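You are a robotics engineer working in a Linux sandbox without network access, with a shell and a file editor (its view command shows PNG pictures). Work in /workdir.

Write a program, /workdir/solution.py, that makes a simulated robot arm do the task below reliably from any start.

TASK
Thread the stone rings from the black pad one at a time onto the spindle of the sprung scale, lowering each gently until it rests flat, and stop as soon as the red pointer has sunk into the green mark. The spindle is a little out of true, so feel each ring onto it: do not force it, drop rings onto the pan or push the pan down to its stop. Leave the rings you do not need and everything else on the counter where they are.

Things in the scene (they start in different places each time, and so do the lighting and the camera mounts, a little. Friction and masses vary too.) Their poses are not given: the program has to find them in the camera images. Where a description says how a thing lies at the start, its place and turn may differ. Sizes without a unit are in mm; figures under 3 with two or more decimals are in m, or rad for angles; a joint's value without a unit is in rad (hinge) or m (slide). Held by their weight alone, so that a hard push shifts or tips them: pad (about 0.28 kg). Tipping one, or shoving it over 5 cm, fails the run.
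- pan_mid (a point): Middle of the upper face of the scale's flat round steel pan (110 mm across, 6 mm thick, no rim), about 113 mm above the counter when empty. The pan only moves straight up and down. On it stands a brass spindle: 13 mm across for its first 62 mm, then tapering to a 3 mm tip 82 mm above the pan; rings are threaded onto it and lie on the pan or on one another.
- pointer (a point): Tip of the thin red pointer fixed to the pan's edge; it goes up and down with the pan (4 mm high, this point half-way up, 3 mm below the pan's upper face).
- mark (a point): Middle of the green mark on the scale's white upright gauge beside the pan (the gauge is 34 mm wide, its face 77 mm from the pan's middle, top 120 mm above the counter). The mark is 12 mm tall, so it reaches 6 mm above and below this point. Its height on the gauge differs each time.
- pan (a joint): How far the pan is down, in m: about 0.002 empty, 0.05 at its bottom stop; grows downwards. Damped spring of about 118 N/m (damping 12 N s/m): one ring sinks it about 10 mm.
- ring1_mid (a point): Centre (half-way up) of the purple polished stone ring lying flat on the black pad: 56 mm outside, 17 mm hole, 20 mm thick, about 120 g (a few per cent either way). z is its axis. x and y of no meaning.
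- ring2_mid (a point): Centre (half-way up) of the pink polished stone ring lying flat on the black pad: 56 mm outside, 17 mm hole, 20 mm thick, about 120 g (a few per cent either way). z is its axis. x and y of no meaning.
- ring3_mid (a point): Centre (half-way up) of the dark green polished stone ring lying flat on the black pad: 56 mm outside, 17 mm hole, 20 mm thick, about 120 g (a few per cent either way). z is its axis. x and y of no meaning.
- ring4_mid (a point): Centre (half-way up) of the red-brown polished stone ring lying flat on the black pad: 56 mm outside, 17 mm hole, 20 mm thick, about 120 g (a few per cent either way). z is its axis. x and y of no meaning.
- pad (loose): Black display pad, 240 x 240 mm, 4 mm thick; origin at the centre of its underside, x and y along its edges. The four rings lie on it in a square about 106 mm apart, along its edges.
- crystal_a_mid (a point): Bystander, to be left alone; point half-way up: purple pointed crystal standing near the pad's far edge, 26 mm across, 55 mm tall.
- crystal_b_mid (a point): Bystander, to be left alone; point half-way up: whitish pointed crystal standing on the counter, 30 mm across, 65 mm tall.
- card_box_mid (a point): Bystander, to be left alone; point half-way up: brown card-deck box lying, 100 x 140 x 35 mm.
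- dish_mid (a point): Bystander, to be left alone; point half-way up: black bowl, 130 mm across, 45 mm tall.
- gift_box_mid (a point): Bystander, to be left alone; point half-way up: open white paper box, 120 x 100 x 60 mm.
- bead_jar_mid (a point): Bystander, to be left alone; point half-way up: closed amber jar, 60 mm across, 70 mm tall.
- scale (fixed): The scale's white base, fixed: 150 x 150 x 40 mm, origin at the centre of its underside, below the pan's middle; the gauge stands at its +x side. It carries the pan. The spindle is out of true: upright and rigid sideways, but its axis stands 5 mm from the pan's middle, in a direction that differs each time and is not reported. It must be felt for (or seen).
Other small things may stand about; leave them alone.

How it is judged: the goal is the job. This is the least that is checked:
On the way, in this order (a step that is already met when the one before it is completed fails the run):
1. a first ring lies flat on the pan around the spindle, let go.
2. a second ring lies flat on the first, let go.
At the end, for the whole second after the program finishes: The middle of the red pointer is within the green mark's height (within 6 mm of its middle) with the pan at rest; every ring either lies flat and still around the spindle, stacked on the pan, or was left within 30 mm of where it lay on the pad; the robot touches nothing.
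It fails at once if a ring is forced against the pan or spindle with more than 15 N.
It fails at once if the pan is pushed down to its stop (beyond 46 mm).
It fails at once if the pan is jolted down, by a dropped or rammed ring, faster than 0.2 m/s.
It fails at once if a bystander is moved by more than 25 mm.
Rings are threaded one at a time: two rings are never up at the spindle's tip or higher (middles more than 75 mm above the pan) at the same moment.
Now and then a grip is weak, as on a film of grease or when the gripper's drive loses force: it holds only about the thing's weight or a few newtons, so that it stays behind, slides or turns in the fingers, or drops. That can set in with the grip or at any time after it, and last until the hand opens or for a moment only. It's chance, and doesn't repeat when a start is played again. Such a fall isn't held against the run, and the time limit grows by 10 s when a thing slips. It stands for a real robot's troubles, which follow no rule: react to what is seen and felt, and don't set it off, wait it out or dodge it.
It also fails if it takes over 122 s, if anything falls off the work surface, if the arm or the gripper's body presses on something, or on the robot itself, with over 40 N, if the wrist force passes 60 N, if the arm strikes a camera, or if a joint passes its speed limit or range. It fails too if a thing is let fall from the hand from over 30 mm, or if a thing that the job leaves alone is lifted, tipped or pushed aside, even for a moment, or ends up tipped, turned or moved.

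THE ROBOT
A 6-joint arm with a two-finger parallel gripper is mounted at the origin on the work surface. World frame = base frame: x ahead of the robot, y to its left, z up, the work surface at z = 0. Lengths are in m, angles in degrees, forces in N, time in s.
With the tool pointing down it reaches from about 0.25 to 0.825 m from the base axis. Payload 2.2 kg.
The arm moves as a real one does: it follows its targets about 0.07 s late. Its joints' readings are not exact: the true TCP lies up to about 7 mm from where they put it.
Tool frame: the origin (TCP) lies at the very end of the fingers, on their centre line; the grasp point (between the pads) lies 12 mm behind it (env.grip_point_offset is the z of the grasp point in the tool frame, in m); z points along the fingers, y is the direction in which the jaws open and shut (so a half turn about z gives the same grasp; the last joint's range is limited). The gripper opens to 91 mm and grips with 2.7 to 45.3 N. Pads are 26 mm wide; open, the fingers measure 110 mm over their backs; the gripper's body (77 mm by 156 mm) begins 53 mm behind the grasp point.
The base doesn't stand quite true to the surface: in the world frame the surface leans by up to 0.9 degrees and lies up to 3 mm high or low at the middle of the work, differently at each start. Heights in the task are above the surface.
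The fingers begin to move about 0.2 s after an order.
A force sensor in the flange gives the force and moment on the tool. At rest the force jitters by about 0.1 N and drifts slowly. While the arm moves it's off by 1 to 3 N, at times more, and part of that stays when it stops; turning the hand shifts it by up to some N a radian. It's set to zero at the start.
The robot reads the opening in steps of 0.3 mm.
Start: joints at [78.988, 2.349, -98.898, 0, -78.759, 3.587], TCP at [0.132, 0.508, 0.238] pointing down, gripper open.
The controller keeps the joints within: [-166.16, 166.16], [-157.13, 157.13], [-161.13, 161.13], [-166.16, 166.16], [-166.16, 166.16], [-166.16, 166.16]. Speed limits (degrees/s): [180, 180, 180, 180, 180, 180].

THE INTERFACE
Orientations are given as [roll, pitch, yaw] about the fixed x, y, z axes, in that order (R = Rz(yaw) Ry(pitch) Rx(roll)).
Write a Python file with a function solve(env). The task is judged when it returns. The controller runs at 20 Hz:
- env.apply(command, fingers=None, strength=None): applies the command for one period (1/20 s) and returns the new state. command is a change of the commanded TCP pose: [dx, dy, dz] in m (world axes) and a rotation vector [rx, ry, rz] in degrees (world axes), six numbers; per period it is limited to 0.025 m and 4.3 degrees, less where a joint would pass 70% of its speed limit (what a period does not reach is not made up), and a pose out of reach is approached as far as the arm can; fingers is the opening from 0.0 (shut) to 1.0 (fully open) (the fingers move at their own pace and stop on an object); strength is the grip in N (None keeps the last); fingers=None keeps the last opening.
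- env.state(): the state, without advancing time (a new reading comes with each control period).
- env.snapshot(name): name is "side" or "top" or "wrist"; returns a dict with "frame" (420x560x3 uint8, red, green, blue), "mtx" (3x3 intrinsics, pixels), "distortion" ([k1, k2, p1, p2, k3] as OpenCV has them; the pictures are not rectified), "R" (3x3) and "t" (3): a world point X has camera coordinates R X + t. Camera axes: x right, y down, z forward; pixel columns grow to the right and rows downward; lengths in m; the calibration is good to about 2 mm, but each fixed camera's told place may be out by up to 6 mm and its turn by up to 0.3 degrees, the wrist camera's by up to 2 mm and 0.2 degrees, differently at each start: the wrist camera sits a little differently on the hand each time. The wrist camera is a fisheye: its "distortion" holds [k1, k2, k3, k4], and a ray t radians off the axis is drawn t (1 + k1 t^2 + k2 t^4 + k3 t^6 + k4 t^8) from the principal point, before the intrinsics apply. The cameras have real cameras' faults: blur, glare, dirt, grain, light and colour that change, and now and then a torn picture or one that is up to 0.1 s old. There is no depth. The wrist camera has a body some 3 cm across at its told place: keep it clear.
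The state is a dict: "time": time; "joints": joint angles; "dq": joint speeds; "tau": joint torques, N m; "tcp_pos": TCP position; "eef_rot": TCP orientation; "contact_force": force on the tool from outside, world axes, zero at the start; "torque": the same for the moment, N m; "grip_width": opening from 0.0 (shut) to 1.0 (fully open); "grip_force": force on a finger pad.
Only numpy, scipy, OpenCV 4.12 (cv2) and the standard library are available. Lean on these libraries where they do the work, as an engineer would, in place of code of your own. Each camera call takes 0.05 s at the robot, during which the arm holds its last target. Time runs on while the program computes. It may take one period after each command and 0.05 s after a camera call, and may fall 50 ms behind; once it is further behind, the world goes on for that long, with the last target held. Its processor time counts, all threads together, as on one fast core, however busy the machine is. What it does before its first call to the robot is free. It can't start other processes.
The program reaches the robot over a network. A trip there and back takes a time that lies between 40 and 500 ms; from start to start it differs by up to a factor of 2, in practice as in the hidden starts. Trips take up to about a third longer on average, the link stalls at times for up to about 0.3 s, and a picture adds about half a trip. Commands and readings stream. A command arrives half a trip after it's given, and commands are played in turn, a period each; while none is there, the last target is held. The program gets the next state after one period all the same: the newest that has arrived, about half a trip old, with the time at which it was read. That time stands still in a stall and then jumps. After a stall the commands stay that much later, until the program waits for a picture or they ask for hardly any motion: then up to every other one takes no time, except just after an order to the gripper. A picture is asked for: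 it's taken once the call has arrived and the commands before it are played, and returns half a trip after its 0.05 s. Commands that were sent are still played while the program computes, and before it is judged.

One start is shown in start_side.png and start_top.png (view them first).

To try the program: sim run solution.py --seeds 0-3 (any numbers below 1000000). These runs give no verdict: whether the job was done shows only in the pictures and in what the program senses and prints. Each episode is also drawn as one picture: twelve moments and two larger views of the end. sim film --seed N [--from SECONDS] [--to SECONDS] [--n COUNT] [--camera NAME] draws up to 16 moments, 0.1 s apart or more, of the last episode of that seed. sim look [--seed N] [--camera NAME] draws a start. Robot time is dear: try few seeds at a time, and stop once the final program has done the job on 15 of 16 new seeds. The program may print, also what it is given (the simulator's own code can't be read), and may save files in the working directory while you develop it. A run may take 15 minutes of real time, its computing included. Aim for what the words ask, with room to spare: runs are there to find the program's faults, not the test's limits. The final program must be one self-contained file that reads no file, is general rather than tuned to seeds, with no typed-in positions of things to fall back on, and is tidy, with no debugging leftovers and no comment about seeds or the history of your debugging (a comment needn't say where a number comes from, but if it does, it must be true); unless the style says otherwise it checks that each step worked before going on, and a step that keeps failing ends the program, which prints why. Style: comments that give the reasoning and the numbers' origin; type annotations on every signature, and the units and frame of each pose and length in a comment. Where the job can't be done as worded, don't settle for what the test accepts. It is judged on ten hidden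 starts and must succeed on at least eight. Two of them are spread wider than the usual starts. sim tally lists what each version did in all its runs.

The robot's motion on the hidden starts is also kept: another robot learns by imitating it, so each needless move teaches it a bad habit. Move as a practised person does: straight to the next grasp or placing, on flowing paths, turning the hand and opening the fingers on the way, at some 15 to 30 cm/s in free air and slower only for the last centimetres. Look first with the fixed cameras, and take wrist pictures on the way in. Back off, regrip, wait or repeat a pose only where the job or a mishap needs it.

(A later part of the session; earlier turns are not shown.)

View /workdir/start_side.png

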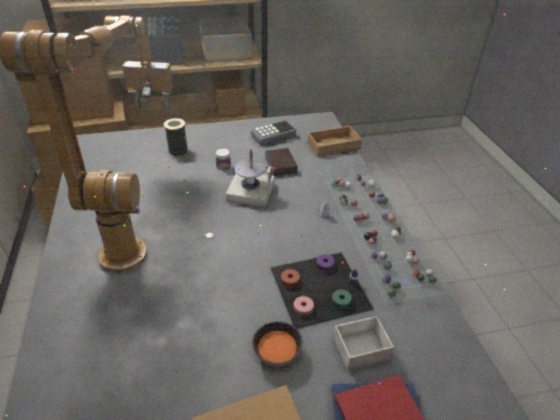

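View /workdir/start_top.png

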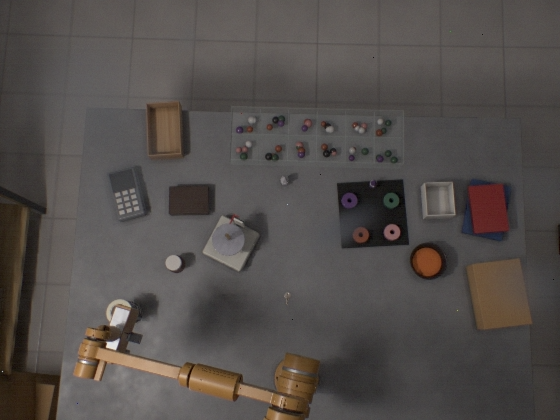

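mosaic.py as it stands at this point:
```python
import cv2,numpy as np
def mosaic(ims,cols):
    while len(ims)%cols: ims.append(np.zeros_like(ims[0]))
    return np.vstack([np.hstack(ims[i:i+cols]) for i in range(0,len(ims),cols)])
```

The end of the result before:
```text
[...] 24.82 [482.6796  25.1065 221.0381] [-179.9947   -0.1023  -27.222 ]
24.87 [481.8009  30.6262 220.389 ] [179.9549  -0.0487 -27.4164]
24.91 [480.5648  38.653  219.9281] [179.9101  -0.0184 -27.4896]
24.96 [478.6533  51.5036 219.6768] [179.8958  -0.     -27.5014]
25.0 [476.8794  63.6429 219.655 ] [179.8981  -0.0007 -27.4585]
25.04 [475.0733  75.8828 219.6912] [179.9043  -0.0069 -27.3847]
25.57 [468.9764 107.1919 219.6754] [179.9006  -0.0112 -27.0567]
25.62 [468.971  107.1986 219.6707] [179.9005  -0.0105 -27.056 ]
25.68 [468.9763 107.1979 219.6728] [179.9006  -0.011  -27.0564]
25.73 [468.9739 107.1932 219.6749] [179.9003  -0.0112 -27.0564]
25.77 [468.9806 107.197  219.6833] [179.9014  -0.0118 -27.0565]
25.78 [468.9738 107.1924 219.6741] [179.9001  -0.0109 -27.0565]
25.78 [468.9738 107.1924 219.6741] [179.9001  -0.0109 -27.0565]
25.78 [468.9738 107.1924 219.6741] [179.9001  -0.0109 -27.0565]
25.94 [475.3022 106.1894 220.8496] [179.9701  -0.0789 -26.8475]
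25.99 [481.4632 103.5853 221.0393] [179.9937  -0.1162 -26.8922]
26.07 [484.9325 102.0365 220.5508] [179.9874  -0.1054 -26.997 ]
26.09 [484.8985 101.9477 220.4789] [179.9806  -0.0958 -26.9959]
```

```bash
cd /workdir; cat > part1.py <<'E'
from __future__ import annotations

from dataclasses import dataclass, field
from typing import Any, Callable, Sequence

import cv2
import numpy as np
from scipy import ndimage, optimize
from scipy.spatial.transform import Rotation

Array = np.ndarray

# ---- Sizes from the task description (m). Heights are above the counter. ----
RING_R, HOLE_R, RING_H = 0.028, 0.0085, 0.020
PAD_HALF, PAD_H = 0.120, 0.004
BASE_HALF, BASE_H = 0.075, 0.040
PAN_R, PAN_TOP = 0.055, 0.113
SPINDLE_R, SHOULDER_H, TIP_R, TIP_H = 0.0065, 0.062, 0.0015, 0.082
SPINDLE_OFFSET = 0.005
POINTER_DROP = 0.003            # pointer's middle below the pan's upper face
MARK_HALF = 0.006
SINK = 0.010                    # of the pan, per ring
RING_COUNT, FEWEST_RINGS = 4, 2
FULL_OPENING = 0.091

# ---- Sizes measured in wrist pictures (m). Scale frame: origin at the pan's middle, x to the
# gauge, z up. Boxes are (centre, half sizes); the pointer's z is relative to the pan's face. ----
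POINTER_ARM = ((0.0685, 0.022, -POINTER_DROP), (0.018, 0.002, 0.002))
POINTER_BAR = ((0.085, 0.014, -POINTER_DROP), (0.0015, 0.010, 0.002))
MARK_BOX = ((0.077, 0.0, 0.0), (0.003, 0.015, MARK_HALF))
COLLAR_R = 0.030                # black disc on the base, under the pan


class Failure(Exception):
    """A step cannot be done; the message says why."""


def turn(yaw: float) -> Array:
    """3x3 rotation by yaw (rad) about the world z axis."""
    return Rotation.from_euler("z", yaw).as_matrix()


def circle(count: int) -> Array:
    """count x 2 unit vectors, evenly spaced."""
    angles = np.linspace(0, 2 * np.pi, count, endpoint=False)
    return np.c_[np.cos(angles), np.sin(angles)]


# =============================== Pictures ===============================

@dataclass
class Grid:
    """A level raster in the world frame (m): columns run along x, rows along y."""
    low: Array
    high: Array
    step: float

    @property
    def size(self) -> tuple[int, int]:
        columns, rows = np.round((self.high - self.low) / self.step).astype(int) + 1
        return int(columns), int(rows)

    def place(self, row: float, column: float) -> Array:
        """World xy (m) of a cell."""
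        return self.low + self.step * np.array([column, row])

    def cell(self, xy: Array) -> Array:
        """(column, row) of world xy (m)."""
        return (xy - self.low) / self.step


class View:
    """One picture with its calibration."""

    def __init__(self, shot: dict[str, Any]) -> None:
        self.mtx = np.asarray(shot["mtx"], float)
        self.distortion = np.asarray(shot["distortion"], float)
        self.rot = np.asarray(shot["R"], float)     # world -> camera
        self.shift = np.asarray(shot["t"], float)   # m, camera frame
        self.eye = -self.rot.T @ self.shift         # m, world frame
        self.model = cv2.fisheye if len(self.distortion) == 4 else cv2
        self.rgb = cv2.GaussianBlur(np.asarray(shot["frame"], np.float32), (0, 0), 0.6)
        # The scene is mostly grey, so its median hue is the colour cast of the light.
        hue = (self.rgb[::4, ::4] + 1) / (self.rgb[::4, ::4, 1:2] + 1)
        self.rgb /= np.median(hue[:80].reshape(-1, 3), axis=0)
        self.rgb *= 128 / max(float(np.percentile(self.rgb[:320:4, ::4], 75)), 8.0)

    def project(self, points: Array) -> Array:
        """Pixels (..., 2) of world points (..., 3) in m."""
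        local = (points.reshape(-1, 3) @ self.rot.T + self.shift).reshape(-1, 1, 3)
        pixels, _ = self.model.projectPoints(local, np.zeros(3), np.zeros(3), self.mtx,
                                             self.distortion)
        return pixels.reshape(points.shape[:-1] + (2,))

    def flatten(self, image: Array, grid: Grid, z: float) -> Array:
        """The image as seen from straight above, true to size for things at world height z (m)."""
        plane = np.array([[grid.step, 0, grid.low[0]], [0, grid.step, grid.low[1]], [0, 0, z]])
        to_camera = self.rot @ plane + np.outer(self.shift, [0, 0, 1])
        maps = self.model.initUndistortRectifyMap(self.mtx, self.distortion,
                                                  np.linalg.inv(to_camera), np.eye(3),
                                                  grid.size, cv2.CV_32FC1)
        return cv2.remap(image, *maps, cv2.INTER_LINEAR, borderMode=cv2.BORDER_REPLICATE)

    def tint(self, colour: str) -> Array:
        """How red, green or yellow each pixel is; about 0 for greys at any brightness."""
        red, green, blue = cv2.split(self.rgb)
        excess = {"red": red - np.maximum(green, blue),
                  "green": green - np.maximum(red, blue),
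                  "yellow": (red + green) / 2 - blue}[colour]
        return excess / (cv2.blur(red + green + blue, (9, 9)) / 3 + 40)


def sample(image: Array, pixels: Array) -> Array:
    """Bilinear samples of an image at pixels (a, b, 2)."""
    return cv2.remap(image, pixels.astype(np.float32), None, cv2.INTER_LINEAR,
                     borderMode=cv2.BORDER_REPLICATE)


def edge_field(image: Array) -> Array:
    """Edge directions of a colour image as doubled-angle vectors (rows, columns, 2).

    Their length is near 1 for every edge clear of the grain, so that a faint outline in a
    washed-out picture counts as much as a strong one.
    """
    smooth = cv2.GaussianBlur(image, (0, 0), 0.8)
    dx, dy = cv2.Sobel(smooth, -1, 1, 0), cv2.Sobel(smooth, -1, 0, 1)
    power = (dx * dx + dy * dy).sum(2)
    grain = 4 * float(np.median(power)) + 30
    return np.dstack([(dx * dx - dy * dy).sum(2), 2 * (dx * dy).sum(2)]) / (power + grain)[..., None]


def mean_at(image: Array, offsets: Array, step: float, weights: Array | float = 1.0) -> Array:
    """For every cell of a raster, the weighted mean of the cells at offsets (n, 2) in m."""
    cells = np.round(offsets / step).astype(int)
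    reach = int(np.abs(cells).max())
    kernel = np.zeros((2 * reach + 1, 2 * reach + 1), np.float32)
    np.add.at(kernel, (cells[:, 1] + reach, cells[:, 0] + reach), weights / len(cells))
    return cv2.filter2D(image, -1, kernel, borderType=cv2.BORDER_REPLICATE)


def outline_score(edges: Array, offsets: Array, normals: Array, step: float) -> Array:
    """How well (up to 1) an outline, offsets (m) with unit normals, fits at every cell."""
    doubled = normals[:, 0] ** 2 - normals[:, 1] ** 2, 2 * normals[:, 0] * normals[:, 1]
    return sum(mean_at(np.ascontiguousarray(edges[..., i]), offsets, step, doubled[i])
               for i in range(2))


def square(half: float, yaw: float) -> tuple[Array, Array]:
    """Outline points (m, about the centre, world axes) and normals of a square turned by yaw (rad)."""
    normals = np.repeat(circle(4), 30, axis=0) @ turn(yaw)[:2, :2].T
    along = np.tile(np.linspace(-0.9, 0.9, 30), 4)[:, None] * normals[:, ::-1] * [-1, 1]
    return half * (normals + along), normals


def pointer_line(yaw: float) -> Array:
    """Points along the pointer's L (m, about the pan's middle, world axes); yaw in rad."""
    arm_y, bar_x = POINTER_ARM[0][1], POINTER_BAR[0][0]
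    arm = np.linspace((PAN_R, arm_y), (bar_x, arm_y), 16)
    bar = np.linspace((bar_x, arm_y), (bar_x, POINTER_BAR[0][1] - POINTER_BAR[1][1]), 10)
    return np.vstack([arm, bar]) @ turn(yaw)[:2, :2].T


def thin_things(tint: Array, width: int, limit: float) -> Array:
    """The part of a tint image narrower than width pixels, scaled to reach 1 at limit."""
    disc = cv2.getStructuringElement(cv2.MORPH_ELLIPSE, (width, width))
    return np.clip(cv2.morphologyEx(tint, cv2.MORPH_TOPHAT, disc) / limit, 0, 1)


def peak(score: Array) -> tuple[int, ...]:
    """Index of the highest score."""
    return tuple(int(i) for i in np.unravel_index(np.argmax(score), score.shape))


# ======================= First look: the fixed cameras =======================

# The counter in front of the robot as far as the arm reaches; a cell is about one top pixel.
COUNTER = Grid(np.array([0.18, -0.66]), np.array([0.90, 0.66]), 0.003)


def locate_scale(top: View, side: View) -> tuple[Array, float]:
    """The pan's middle (world xy, m, good to about 20 mm) and the scale's yaw (rad).

    Outlines and colours vote, in both cameras, since glare or dusk can hide any one of them.
    """
    step, ring = COUNTER.step, circle(90)
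    scores, cues = [], []
    for view in (top, side):
        brass = thin_things(view.tint("yellow"), 9, 0.15)
        spindle = np.mean([view.flatten(brass, COUNTER, PAN_TOP + h)
                           for h in np.linspace(0.01, 0.07, 5)], axis=0)
        pan = outline_score(edge_field(view.flatten(view.rgb, COUNTER, PAN_TOP)),
                            PAN_R * ring, ring, step)
        base = edge_field(view.flatten(view.rgb, COUNTER, BASE_H))
        score = pan + 0.6 * cv2.dilate(spindle, np.ones((3, 3)))
        if view is side:    # from above, the pan hides the collar
            score += outline_score(base, COLLAR_R * ring, ring, step)
        red = view.flatten(thin_things(view.tint("red"), 7, 0.12), COUNTER, PAN_TOP - POINTER_DROP)
        scores.append(score)
        cues.append((base, red))
    slack = np.ones((9, 9))     # the two calibrations may disagree by some 12 mm
    row, column = peak(cv2.dilate(scores[0], slack) + cv2.dilate(scores[1], slack)
                       + 0.2 * (scores[0] + scores[1]))
    return row, column, scores, cues
E
cat > t1.py <<'E'
from part1 import *
from mosaic import *
import glob,pickle,time
ims=[]
for f in sorted(glob.glob('data/fix_*')):
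    d=pickle.load(open(f,'rb'));t=time.process_time();top,side=View(d['top']),View(d['side'])
    r,c,sc,cues=locate_scale(top,side);t=time.process_time()-t
    tot=cv2.dilate(sc[0],np.ones((9,9)))+cv2.dilate(sc[1],np.ones((9,9)));b=tot[r,c];tot[max(r-20,0):r+20,max(c-20,0):c+20]=0
    w=lambda s:s[r-5:r+6,c-5:c+6].max()
    print(f,COUNTER.place(r,c).round(3),'%.2f (%.2f %.2f) second %.2f'%(b,w(sc[0]),w(sc[1]),tot.max()),COUNTER.place(*peak(tot)).round(2),'t %.2f'%t)
    for v in (top,side):
        u=v.project(np.r_[COUNTER.place(r,c),.113][None])[0].astype(int)
        ims.append(cv2.resize(np.clip(v.rgb[u[1]-35:u[1]+35,u[0]-35:u[0]+35,::-1]*1.3,0,255).astype(np.uint8),(240,240),interpolation=cv2.INTER_CUBIC))
cv2.imwrite('m1.png',mosaic(ims,6))
E
python3 t1.py
```

View /workdir/m1.png

```text
data/fix_12209.pkl [0.513 0.084] 2.46 (1.10 1.35) second 1.92 [ 0.48 -0.31] t 0.12
data/fix_19417.pkl [0.534 0.09 ] 2.59 (1.17 1.42) second 1.76 [ 0.48 -0.14] t 0.11
data/fix_23218.pkl [0.486 0.294] 2.36 (1.03 1.33) second 1.89 [ 0.38 -0.48] t 0.10
data/fix_33596.pkl [0.549 0.231] 3.20 (1.18 2.03) second 1.74 [ 0.5  -0.12] t 0.11
data/fix_36604.pkl [0.492 0.333] 2.76 (1.08 1.68) second 1.79 [ 0.41 -0.26] t 0.11
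data/fix_41380.pkl [0.582 0.147] 2.74 (1.30 1.43) second 1.65 [ 0.4  -0.26] t 0.10
data/fix_52138.pkl [0.519 0.237] 2.33 (0.78 1.54) second 1.79 [ 0.47 -0.23] t 0.10
data/fix_53209.pkl [0.51  0.138] 2.40 (1.26 1.14) second 1.78 [ 0.41 -0.31] t 0.11
data/fix_54089.pkl [0.57  0.225] 2.52 (1.29 1.23) second 2.20 [ 0.46 -0.17] t 0.11
data/fix_64854.pkl [0.504 0.27 ] 2.45 (0.82 1.63) second 1.90 [ 0.42 -0.37] t 0.10
data/fix_71913.pkl [0.567 0.219] 2.38 (1.05 1.34) second 1.73 [ 0.34 -0.43] t 0.11
data/fix_72725.pkl [0.474 0.174] 2.73 (1.22 1.51) second 1.84 [ 0.46 -0.27] t 0.10
data/fix_85955.pkl [0.525 0.171] 3.09 (1.35 1.74) second 1.93 [ 0.4 -0.5] t 0.10
data/fix_96349.pkl [0.48  0.114] 1.75 (0.46 1.29) second 1.39 [ 0.41 -0.48] t 0.11
```

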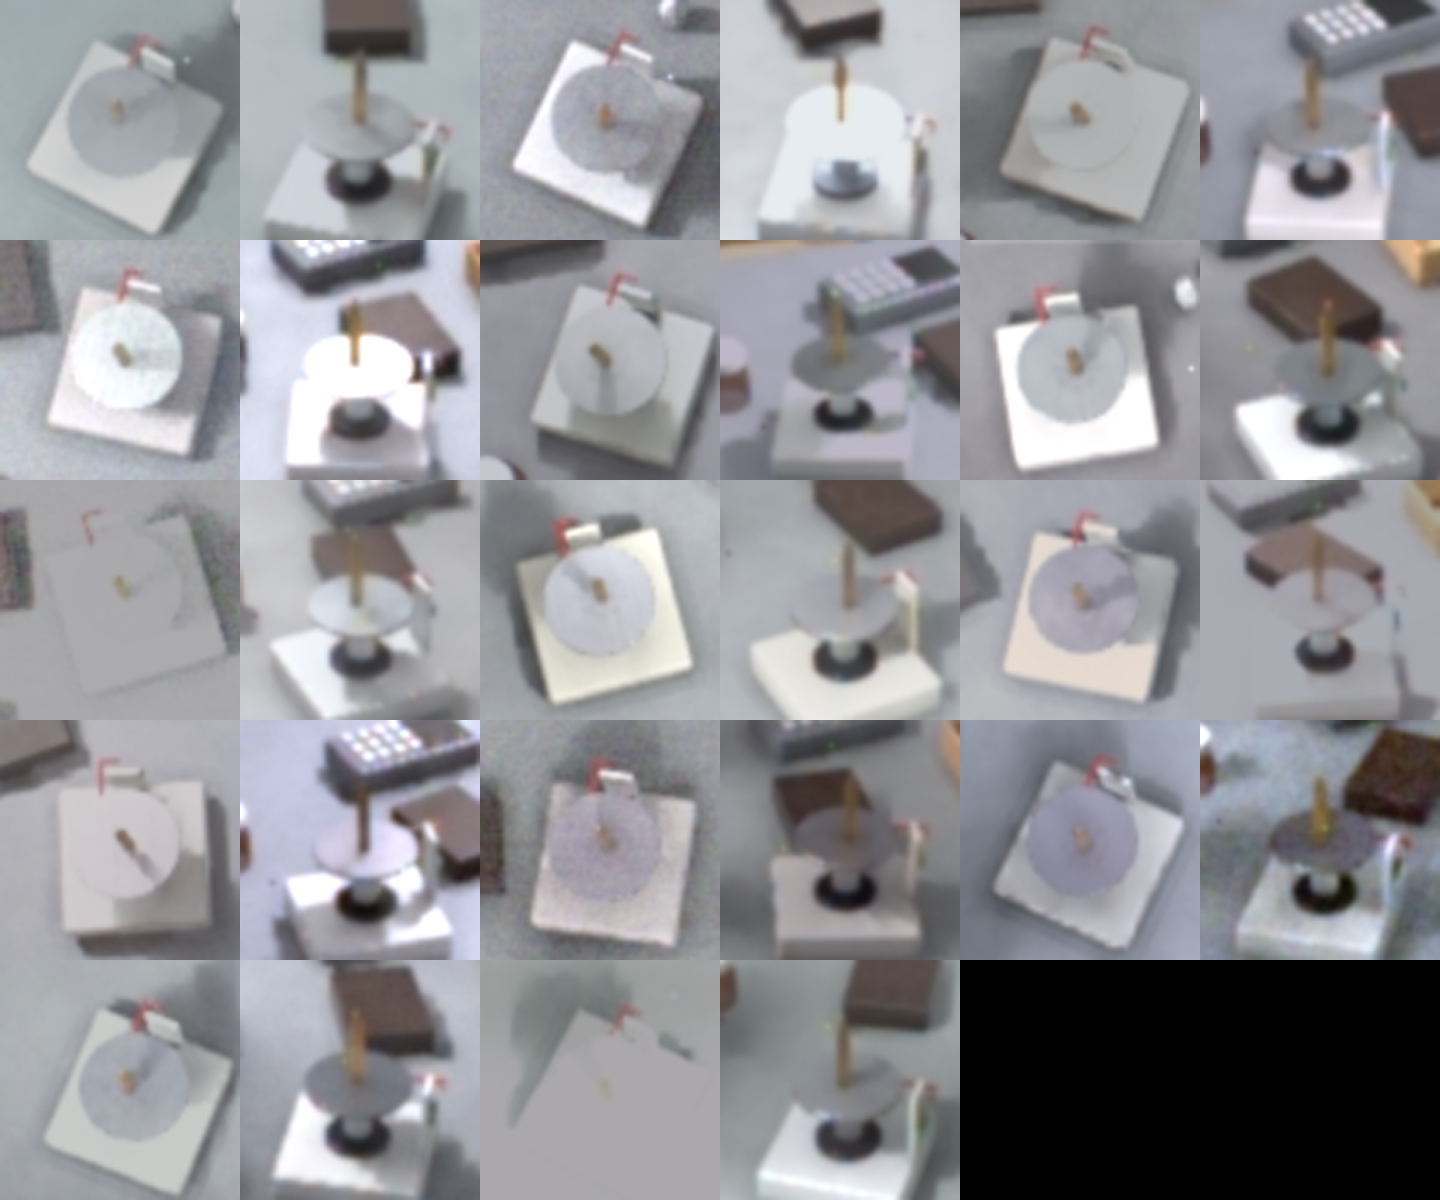

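```bash
cd /workdir; python3 - <<'E'
s=open('part1.py').read()
s=s[:s.index('# ======================= First look')]
s+='''# ======================= First look: the fixed cameras =======================

# The counter in front of the robot as far as the arm reaches; a cell is about one top pixel.
COUNTER = Grid(np.array([0.18, -0.66]), np.array([0.90, 0.66]), 0.003)


def around(xy: Array, half: float, step: float) -> Grid:
    """A square raster about world xy (m)."""
    return Grid(xy[:2] - half, xy[:2] + half, step)


def peaks(score: Array, count: int, apart: int) -> list[tuple[int, ...]]:
    """(row, column) of the count best cells that lie at least `apart` cells from each other."""
    score, found = score.copy(), []
    for _ in range(count):
        found.append(peak(score))
        cv2.circle(score, found[-1][::-1], apart, float(score.min()), -1)
    return found


@dataclass
class Pad:
    """The black pad."""
    middle: Array   # world xy, m, as the top camera has it
    yaw: float      # rad

    def inset(self, grid: Grid) -> Array:
        """How far (m) each cell lies inside the pad's edge; negative outside."""
        columns, rows = np.meshgrid(*map(np.arange, grid.size))
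        offsets = grid.low + grid.step * np.dstack([columns, rows]) - self.middle
        return PAD_HALF - np.abs(offsets @ turn(self.yaw)[:2, :2]).max(2)


def locate_pad(top: View) -> Pad:
    """The square of the pad's size that is darkest compared with its border."""
    light = np.log(top.flatten(top.rgb.max(2), COUNTER, PAD_H) + 10)
    yaws, scores = np.radians(np.arange(0, 90, 3)), []
    for yaw in yaws:
        inside, outside = square(PAD_HALF - 0.005, yaw)[0], square(PAD_HALF + 0.005, yaw)[0]
        signs = np.repeat([-2.0, 2.0], len(inside))
        scores.append(mean_at(light, np.vstack([inside, outside]), COUNTER.step, signs))
    best, row, column = peak(np.array(scores))
    if scores[best][row, column] < 0.3:
        raise Failure("the black pad is not to be seen")
    return Pad(COUNTER.place(row, column), float(yaws[best]))


def ring_score(view: View, grid: Grid, z: float) -> Array:
    """How much each cell looks like the middle of a ring's upper face at world height z (m)."""
    edges, ring = edge_field(view.flatten(view.rgb, grid, z)), circle(72)
    return (2 * outline_score(edges, RING_R * ring, ring, grid.step)
            + outline_score(edges, HOLE_R * ring, ring, grid.step)) / 3


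def locate_rings(top: View, pad: Pad) -> list[Array]:
    """Middles of the four rings' upper faces (world, m, good to about 20 mm)."""
    grid, z = around(pad.middle, 1.5 * PAD_HALF, 0.0015), PAD_H + RING_H
    score = ring_score(top, grid, z) * (pad.inset(grid) > RING_R / 2)
    found = peaks(score, RING_COUNT, int(1.8 * RING_R / grid.step))
    if score[found[-1]] < 0.35:
        raise Failure("fewer than four rings are to be seen on the pad")
    return [np.r_[grid.place(*cell), z] for cell in found]


def locate_scale(top: View, side: View, pad: Pad) -> tuple[Array, float]:
    """The pan's middle (world xy, m, good to about 20 mm) and the scale's yaw (rad).

    Outlines and colours vote, in both cameras, since glare or dusk can hide any one of them.
    """
    step, ring = COUNTER.step, circle(90)
    slack = np.ones((9, 9))     # cells; the two calibrations may disagree by some 12 mm
    cues = []
    for view in (top, side):
        brass = thin_things(view.tint("yellow"), 9, 0.15)
        spindle = np.mean([view.flatten(brass, COUNTER, PAN_TOP + height)
                           for height in np.linspace(0.01, 0.07, 5)], axis=0)
        pan = edge_field(view.flatten(view.rgb, COUNTER, PAN_TOP))
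        base = edge_field(view.flatten(view.rgb, COUNTER, BASE_H))
        red = view.flatten(thin_things(view.tint("red"), 7, 0.12), COUNTER, PAN_TOP - POINTER_DROP)
        round_parts = (outline_score(pan, PAN_R * ring, ring, step)
                       + 0.6 * cv2.dilate(spindle, np.ones((3, 3))))
        if view is side:        # from above, the pan hides the collar
            round_parts += outline_score(base, COLLAR_R * ring, ring, step)
        cues.append((round_parts, base, red))

    # The round parts name a few candidates; the square base and the pointer decide and give yaw.
    rough = sum(cv2.dilate(cue[0], slack) + 0.2 * cue[0] for cue in cues)
    results = []
    for row, column in peaks(rough * (pad.inset(COUNTER) < -BASE_HALF / 2), 3, 20):
        first = max(row - 45, 0), max(column - 45, 0)
        crop = np.s_[first[0]:row + 46, first[1]:column + 46]
        for yaw in np.radians(np.arange(-72, 73, 4)):
            votes = [parts[crop] + outline_score(base[crop], *square(BASE_HALF, yaw), step)
                     + mean_at(red[crop], pointer_line(yaw), step) for parts, base, red in cues]
            total = sum(cv2.dilate(vote, slack) + 0.2 * vote for vote in votes)
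            cell = peak(total)
            results.append((total[cell], COUNTER.place(*np.add(first, cell)), float(yaw)))
    score, middle, yaw = max(results, key=lambda result: result[0])
    if score < 1.8:
        raise Failure("the scale is not to be seen")
    return middle, yaw


# ==================== Close look: fitting outlines in wrist pictures ====================

BODY_ROW = 330      # from this row down, the gripper's body fills the wrist picture
Pose = tuple[Array, Array]      # body -> world: 3x3 rotation, and origin in m


@dataclass
class Estimate:
    """Parameters with their covariance."""
    mean: Array
    cov: Array


@dataclass
class Part:
    """Something to fit: how parameters place it, its outline, and the image that shows it.

    A one-channel image is a tint that falls off outwards; in a colour image any edge counts.
    """
    place: Callable[[Array], Pose]
    outline: Callable[[View, Pose], tuple[Array, Array]]
    image: Array


def seen(view: View, pose: Pose, points: Array) -> Array:
    """Pixels of points given in the body frame (m)."""
    return view.project(points @ pose[0].T + pose[1])


def hull_outline(corners: Array) -> Callable[[View, Pose], tuple[Array, Array]]:
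    """Outline of a convex body: points (body frame, m) and outward normals in the picture."""
    def outline(view: View, pose: Pose) -> tuple[Array, Array]:
        pixels = seen(view, pose, corners)
        order = cv2.convexHull(pixels.astype(np.float32), returnPoints=False).ravel()
        loop = np.r_[order, order[0]]
        lengths = np.r_[0, np.cumsum(np.linalg.norm(np.diff(pixels[loop], axis=0), axis=1))]
        stations = np.arange(0.5, lengths[-1], 1.5)
        points = np.column_stack([np.interp(stations, lengths, axis) for axis in corners[loop].T])
        along = np.diff(pixels[loop], axis=0)[np.searchsorted(lengths, stations) - 1]
        return points, along[:, ::-1] * [1, -1] / np.linalg.norm(along, axis=1, keepdims=True)
    return outline


def box_corners(box: tuple[Sequence[float], Sequence[float]]) -> Array:
    """The 8 corners (m) of a box given as (centre, half sizes)."""
    return np.array(box[0]) + np.array(box[1]) * (2 * np.array(list(np.ndindex(2, 2, 2))) - 1)


def ring_outline(view: View, pose: Pose) -> tuple[Array, Array]:
    """Visible rims of a ring: points (m, from its upper face's middle) and normals in the picture."""
    eye = (view.eye - pose[1]) @ pose[0]
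    points, outward = [], []
    for radius, sign, count in ((RING_R, 1, 96), (HOLE_R, -1, 48)):
        ring = np.c_[circle(count), np.zeros(count)]
        # Apparent width of the wall below each rim point; negative where it faces away.
        wall = sign * (ring @ eye - radius) * RING_H / (eye[2] + RING_H)
        lower = radius * ring - [0, 0, RING_H]
        through = lower + (eye - lower) * RING_H / (eye[2] + RING_H)
        in_sight = (sign > 0) | (np.linalg.norm(through[:, :2], axis=1) < HOLE_R - 0.001)
        # A wall under 2 mm wide blurs into one edge with its rim, so neither is used.
        upper_ok, lower_ok = (wall < 0.0003) | (wall > 0.002), (wall > 0.002) & in_sight
        points += [radius * ring[upper_ok], lower[lower_ok]]
        outward += [sign * ring[upper_ok], sign * ring[lower_ok]]
    points, outward = np.vstack(points), np.vstack(outward)
    tangent = seen(view, pose, points + 1e-4 * np.cross(outward, [0, 0, 1])) - seen(view, pose, points)
    return points, tangent[:, ::-1] * [1, -1] / np.linalg.norm(tangent, axis=1, keepdims=True)


def find_edges(image: Array, pixels: Array, normals: Array, reach: float) -> tuple[Array, Array]:
    """Distance (pixels, along each normal) to the best edge within reach, and its weight 0..1."""
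    steps = np.arange(-reach - 1.5, reach + 1.6, 0.25)
    profile = sample(image, pixels[:, None] + steps[:, None] * normals[:, None])
    slope = ndimage.gaussian_filter1d(profile, 2.0, axis=1, order=1, mode="nearest")
    strength = np.linalg.norm(slope, axis=2) if slope.ndim == 3 else np.maximum(-slope, 0)
    crest = (strength == ndimage.maximum_filter1d(strength, 5, axis=1)) & (np.abs(steps) <= reach)
    strength = strength * crest
    best = np.argmax(strength * np.exp(-0.5 * (steps / reach) ** 2), axis=1)
    found = strength[np.arange(len(best)), best]
    grain = float(np.median(np.abs(np.diff(slope, 2, axis=1)))) * 8 + 1e-6
    weight = np.clip(found / max(0.6 * float(np.median(found)), grain), 0, 1) ** 2
    visible = (pixels > 4).all(1) & (pixels < [image.shape[1] - 5, BODY_ROW]).all(1)
    return steps[best], weight * visible


def fit(view: View, parts: Sequence[Part], prior: Estimate, start: Array,
        drift: float = 0.0) -> tuple[Estimate, list[float]]:
    """Update an estimate from one picture; also gives the share of each outline that fits.

    Glare and blur make a part look fatter or thinner all round, so each gets a free swelling.
    drift (m) is how far the camera may be from where the joints' readings put it.
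    """
    size, swells = len(start), len(parts)
    spread = np.r_[np.full(3, drift + 1e-6), np.full(swells, 0.7)]
    whiten = np.linalg.cholesky(np.linalg.inv(
        linalg.block_diag(prior.cov, np.diag(spread ** 2)))).T
    centre = np.r_[prior.mean, np.zeros(3 + swells)]
    values = np.r_[start, np.zeros(3 + swells)]

    def pose_of(part: Part, guess: Array) -> Pose:
        rot, origin = part.place(guess[:size])
        return rot, origin + guess[size:size + 3]

    for reach in (5.0, 3.0, 2.0, 2.0):
        rows, gaps, weights = [], [], []
        for index, part in enumerate(parts):
            points, normals = part.outline(view, pose_of(part, values))
            pixels = seen(view, pose_of(part, values), points)
            nudged = [pose_of(part, values + 1e-5 * unit) for unit in np.eye(len(values))[:size + 3]]
            moved = view.project(np.array([points @ rot.T + origin for rot, origin in nudged]))
            row = np.zeros((len(points), len(values)))
            row[:, :size + 3] = ((moved - pixels) * normals).sum(2).T / 1e-5
            row[:, size + 3 + index] = 1
            swollen = pixels + values[size + 3 + index] * normals
            gap, weight = find_edges(part.image, swollen, normals, reach)
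            rows.append(row), gaps.append(gap), weights.append(weight)
        row, gap, weight = np.vstack(rows), np.concatenate(gaps), np.concatenate(weights)
        change = np.zeros(len(values))
        for _ in range(8):
            # Cauchy reweighting. Neighbouring points share their errors, so each counts as 1 px.
            trust = weight / (1 + ((gap - row @ change) / (reach / 3)) ** 2)
            information = row.T @ (trust[:, None] * row) + whiten.T @ whiten
            change = np.linalg.solve(information, row.T @ (trust * gap)
                                     + whiten.T @ whiten @ (centre - values))
        values = values + change
    shares = [float(np.mean((w > 0.3) & (np.abs(g - r @ change) < 1.0)))
              for r, g, w in zip(rows, gaps, weights)]
    return Estimate(values[:size], np.linalg.inv(information)[:size, :size]), shares


def tilted(tilt: Array) -> Array:
    """3x3 rotation for a tilt (rad) about the world x and y axes."""
    return cv2.Rodrigues(np.array([tilt[0], tilt[1], 0.0]))[0]


def fit_ring(view: View, guess: Array, spread: Sequence[float]) -> tuple[Array, float]:
    """A ring's pose and the share of its outline that fits.

    Pose: middle of the upper face (world, m), then tilt about world x and y (rad).
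    """
    part = Part(lambda pose: (tilted(pose[3:]), pose[:3]), ring_outline, view.rgb)
    estimate, shares = fit(view, [part], Estimate(guess, np.diag(np.square(spread))), guess)
    return estimate.mean, shares[0]


def measure_lying_ring(view: View, guess: Array) -> Array | None:
    """Middle of the upper face (world, m) of the ring lying near guess, or None."""
    grid = around(guess, 0.07, 0.001)
    score = ring_score(view, grid, guess[2])[35:-35, 35:-35]
    start = np.r_[grid.place(*np.add(peak(score), 35)), guess[2], 0, 0]
    pose, share = fit_ring(view, start, [0.01, 0.01, 0.005, 0.01, 0.01])
    return pose[:3] if share > 0.5 else None


class Scale:
    """What is known of the scale, in the world frame as the arm's readings have it."""

    # Parameters: the empty pan's middle (m), tilt and yaw (rad), then in the scale frame (m):
    # the spindle's foot, the mark's height, and how far the pan has sunk.
    PAN, TILT, YAW, FOOT, MARK, SUNK = slice(0, 3), slice(3, 5), 5, slice(6, 8), 8, 9

    def __init__(self, middle: Array, yaw: float) -> None:
        """middle: world xy (m) and yaw (rad) from the fixed cameras."""
        mean = np.r_[middle, PAN_TOP, 0, 0, yaw, 0, 0, -0.028, 0]
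        spread = [0.03, 0.03, 0.005, 0.009, 0.009, 0.2, 0.004, 0.004, 0.02, 1e-5]
        self.known = Estimate(mean, np.diag(np.square(spread)))

    @property
    def yaw(self) -> float:
        """Direction (rad, world) from the pan to the gauge."""
        return float(self.known.mean[self.YAW])

    @property
    def sunk(self) -> float:
        """How far (m) the pan is below its empty height."""
        return float(self.known.mean[self.SUNK])

    @property
    def gap(self) -> float:
        """Height (m) of the pointer's middle over the mark's middle."""
        return float(-self.sunk - POINTER_DROP - self.known.mean[self.MARK])

    def frame(self, values: Array, local: Sequence[float]) -> Pose:
        """The scale frame, moved to a point (m) in it."""
        rot = tilted(values[self.TILT]) @ cv2.Rodrigues(np.array([0, 0, values[self.YAW]]))[0]
        return rot, values[self.PAN] + rot @ local

    def pan_pose(self, values: Array) -> Pose:
        return self.frame(values, [0, 0, -values[self.SUNK]])

    def spindle_pose(self, values: Array) -> Pose:
        return self.frame(values, [*values[self.FOOT], -values[self.SUNK]])

    def mark_pose(self, values: Array) -> Pose:
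        return self.frame(values, [0, 0, values[self.MARK]])

    def point(self, local: Sequence[float]) -> Array:
        """World position (m) of a point (m) in the scale frame."""
        return self.frame(self.known.mean, local)[1]

    def on_spindle(self, height: float) -> Array:
        """World position (m) on the spindle's axis, height (m) above the pan as it is now."""
        return self.point([*self.known.mean[self.FOOT], height - self.sunk])

    def scan(self, view: View, tint: Array, values: Array, place: Callable[[Array], Pose],
             corners: Array, which: Any, options: Array) -> Array:
        """values, with values[which] set to the option that best puts a body on its tint."""
        points, normals = hull_outline(corners)(view, place(values))
        trials = np.tile(values, (len(options), 1))
        trials[:, which] = options
        poses = [place(trial) for trial in trials]
        pixels = view.project(np.array([points[::2] @ rot.T + origin for rot, origin in poses]))
        step = sample(tint, pixels - 1.5 * normals[::2]) - sample(tint, pixels + 2 * normals[::2])
        return trials[np.argmax(np.clip(step, -0.3, 0.3).mean(1))]

    def acquire(self, view: View) -> None:
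        """Correct the fixed cameras' rough pose by searching for the pointer and spindle."""
        values = self.known.mean
        grid, z = around(values[self.PAN], 0.15, 0.001), values[self.PAN][2]
        red = view.flatten(thin_things(view.tint("red"), 15, 0.2), grid, z - POINTER_DROP)
        brass = thin_things(view.tint("yellow"), 41, 0.15)
        spindle = np.min([view.flatten(brass, grid, z + h) for h in (0.015, 0.04, 0.06)], axis=0)
        spindle = cv2.dilate(spindle, np.ones((5, 5)))
        yaws = self.yaw + np.radians(np.arange(-30, 31, 3))
        scores = np.array([(mean_at(red, pointer_line(yaw), grid.step) + 0.5 * spindle)
                           [105:-105, 105:-105] for yaw in yaws])
        best, row, column = peak(scores)
        values[:2], values[self.YAW] = grid.place(row + 105, column + 105), yaws[best]

    def measure(self, view: View, spindle: bool, mark: bool) -> bool:
        """Refine from a wrist picture of the pointer and the parts named; False if they don't fit."""
        values, red = self.known.mean, view.tint("red")
        arm, bar = box_corners(POINTER_ARM), box_corners(POINTER_BAR)
        parts = [Part(self.pan_pose, hull_outline(corners), red) for corners in (arm, bar)]
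        if spindle:
            yellow, ring = view.tint("yellow"), circle(24)
            corners = np.vstack([np.c_[radius * ring, np.full(24, height)] for radius, height in
                                 ((SPINDLE_R, 0), (SPINDLE_R, SHOULDER_H), (TIP_R, TIP_H))])
            offsets = np.mgrid[-8:9:2, -8:9:2].reshape(2, -1).T * 0.001
            if not mark:
                values = self.scan(view, yellow, values, self.spindle_pose, corners, self.FOOT, offsets)
            parts.append(Part(self.spindle_pose, hull_outline(corners), yellow))
        if mark:
            green, corners = view.tint("green"), box_corners(MARK_BOX)
            parts.append(Part(self.mark_pose, hull_outline(corners), green))
        estimate, shares = fit(view, parts, self.known, values, drift=0.0005)
        self.shares = shares
        self.known = estimate
        return True
'''
s=s.replace('from scipy import ndimage, optimize','from scipy import linalg, ndimage')
open('part1.py','w').write(s)
E
cat > t1.py <<'E'
from part1 import *
from mosaic import *
import glob,pickle,time
ims=[]
for f in sorted(glob.glob('data/fix_*')):
    d=pickle.load(open(f,'rb'));t=time.process_time();top,side=View(d['top']),View(d['side'])
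    pad=locate_pad(top);rings=locate_rings(top,pad);m,yaw=locate_scale(top,side,pad);t=time.process_time()-t
    print(f,m.round(3),round(np.degrees(yaw)),'t %.2f'%t,[int(1000*np.linalg.norm(r[:2]-m)) for r in rings])
    im=cv2.resize(np.clip(top.rgb[...,::-1]*1.3,0,255).astype(np.uint8),None,fx=2,fy=2,interpolation=cv2.INTER_CUBIC)
    P=[np.c_[pad.middle+square(PAD_HALF,pad.yaw)[0],np.full(120,.004)],np.c_[m+square(BASE_HALF,yaw)[0],np.full(120,.04)],np.c_[m+pointer_line(yaw),np.full(26,.11)]]+[np.c_[r[:2]+.028*circle(20),np.full(20,.024)] for r in rings]
    for u in top.project(np.vstack(P)): cv2.circle(im,tuple((u*2+.5).round().astype(int).tolist()),1,(255,255,0))
    ims.append(im[320:600,320:900])
cv2.imwrite('m1.png',mosaic(ims,3))
E
python3 t1.py
```

View /workdir/m1.png

```text
data/fix_12209.pkl [0.513 0.084] -28 t 0.87 [372, 264, 383, 286]
data/fix_19417.pkl [0.537 0.09 ] -24 t 0.85 [339, 187, 213, 297]
data/fix_23218.pkl [0.489 0.294] -16 t 0.83 [412, 524, 453, 546]
data/fix_33596.pkl [0.552 0.228] -12 t 0.84 [451, 346, 464, 391]
data/fix_36604.pkl [0.492 0.33 ] -16 t 0.86 [649, 500, 535, 594]
data/fix_41380.pkl [0.579 0.144] 8 t 0.83 [469, 348, 426, 286]
data/fix_52138.pkl [0.519 0.231] 16 t 0.84 [363, 319, 437, 484]
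data/fix_53209.pkl [0.51  0.138] 16 t 0.78 [444, 350, 450, 321]
data/fix_54089.pkl [0.57  0.225] -12 t 0.83 [294, 290, 387, 403]
data/fix_64854.pkl [0.504 0.267] 4 t 0.81 [493, 646, 639, 553]
data/fix_71913.pkl [0.564 0.219] -8 t 0.80 [484, 486, 546, 396]
data/fix_72725.pkl [0.474 0.174] -24 t 0.85 [427, 483, 341, 332]
data/fix_85955.pkl [0.522 0.165] -20 t 0.85 [421, 342, 310, 448]
Traceback (most recent call last):
  File "/workdir/t1.py", line 7, in <module>
    pad=locate_pad(top);rings=locate_rings(top,pad);m,yaw=locate_scale(top,side,pad);t=time.process_time()-t
  File "/workdir/part1.py", line 217, in locate_pad
    raise Failure("the black pad is not to be seen")
part1.Failure: the black pad is not to be seen
```

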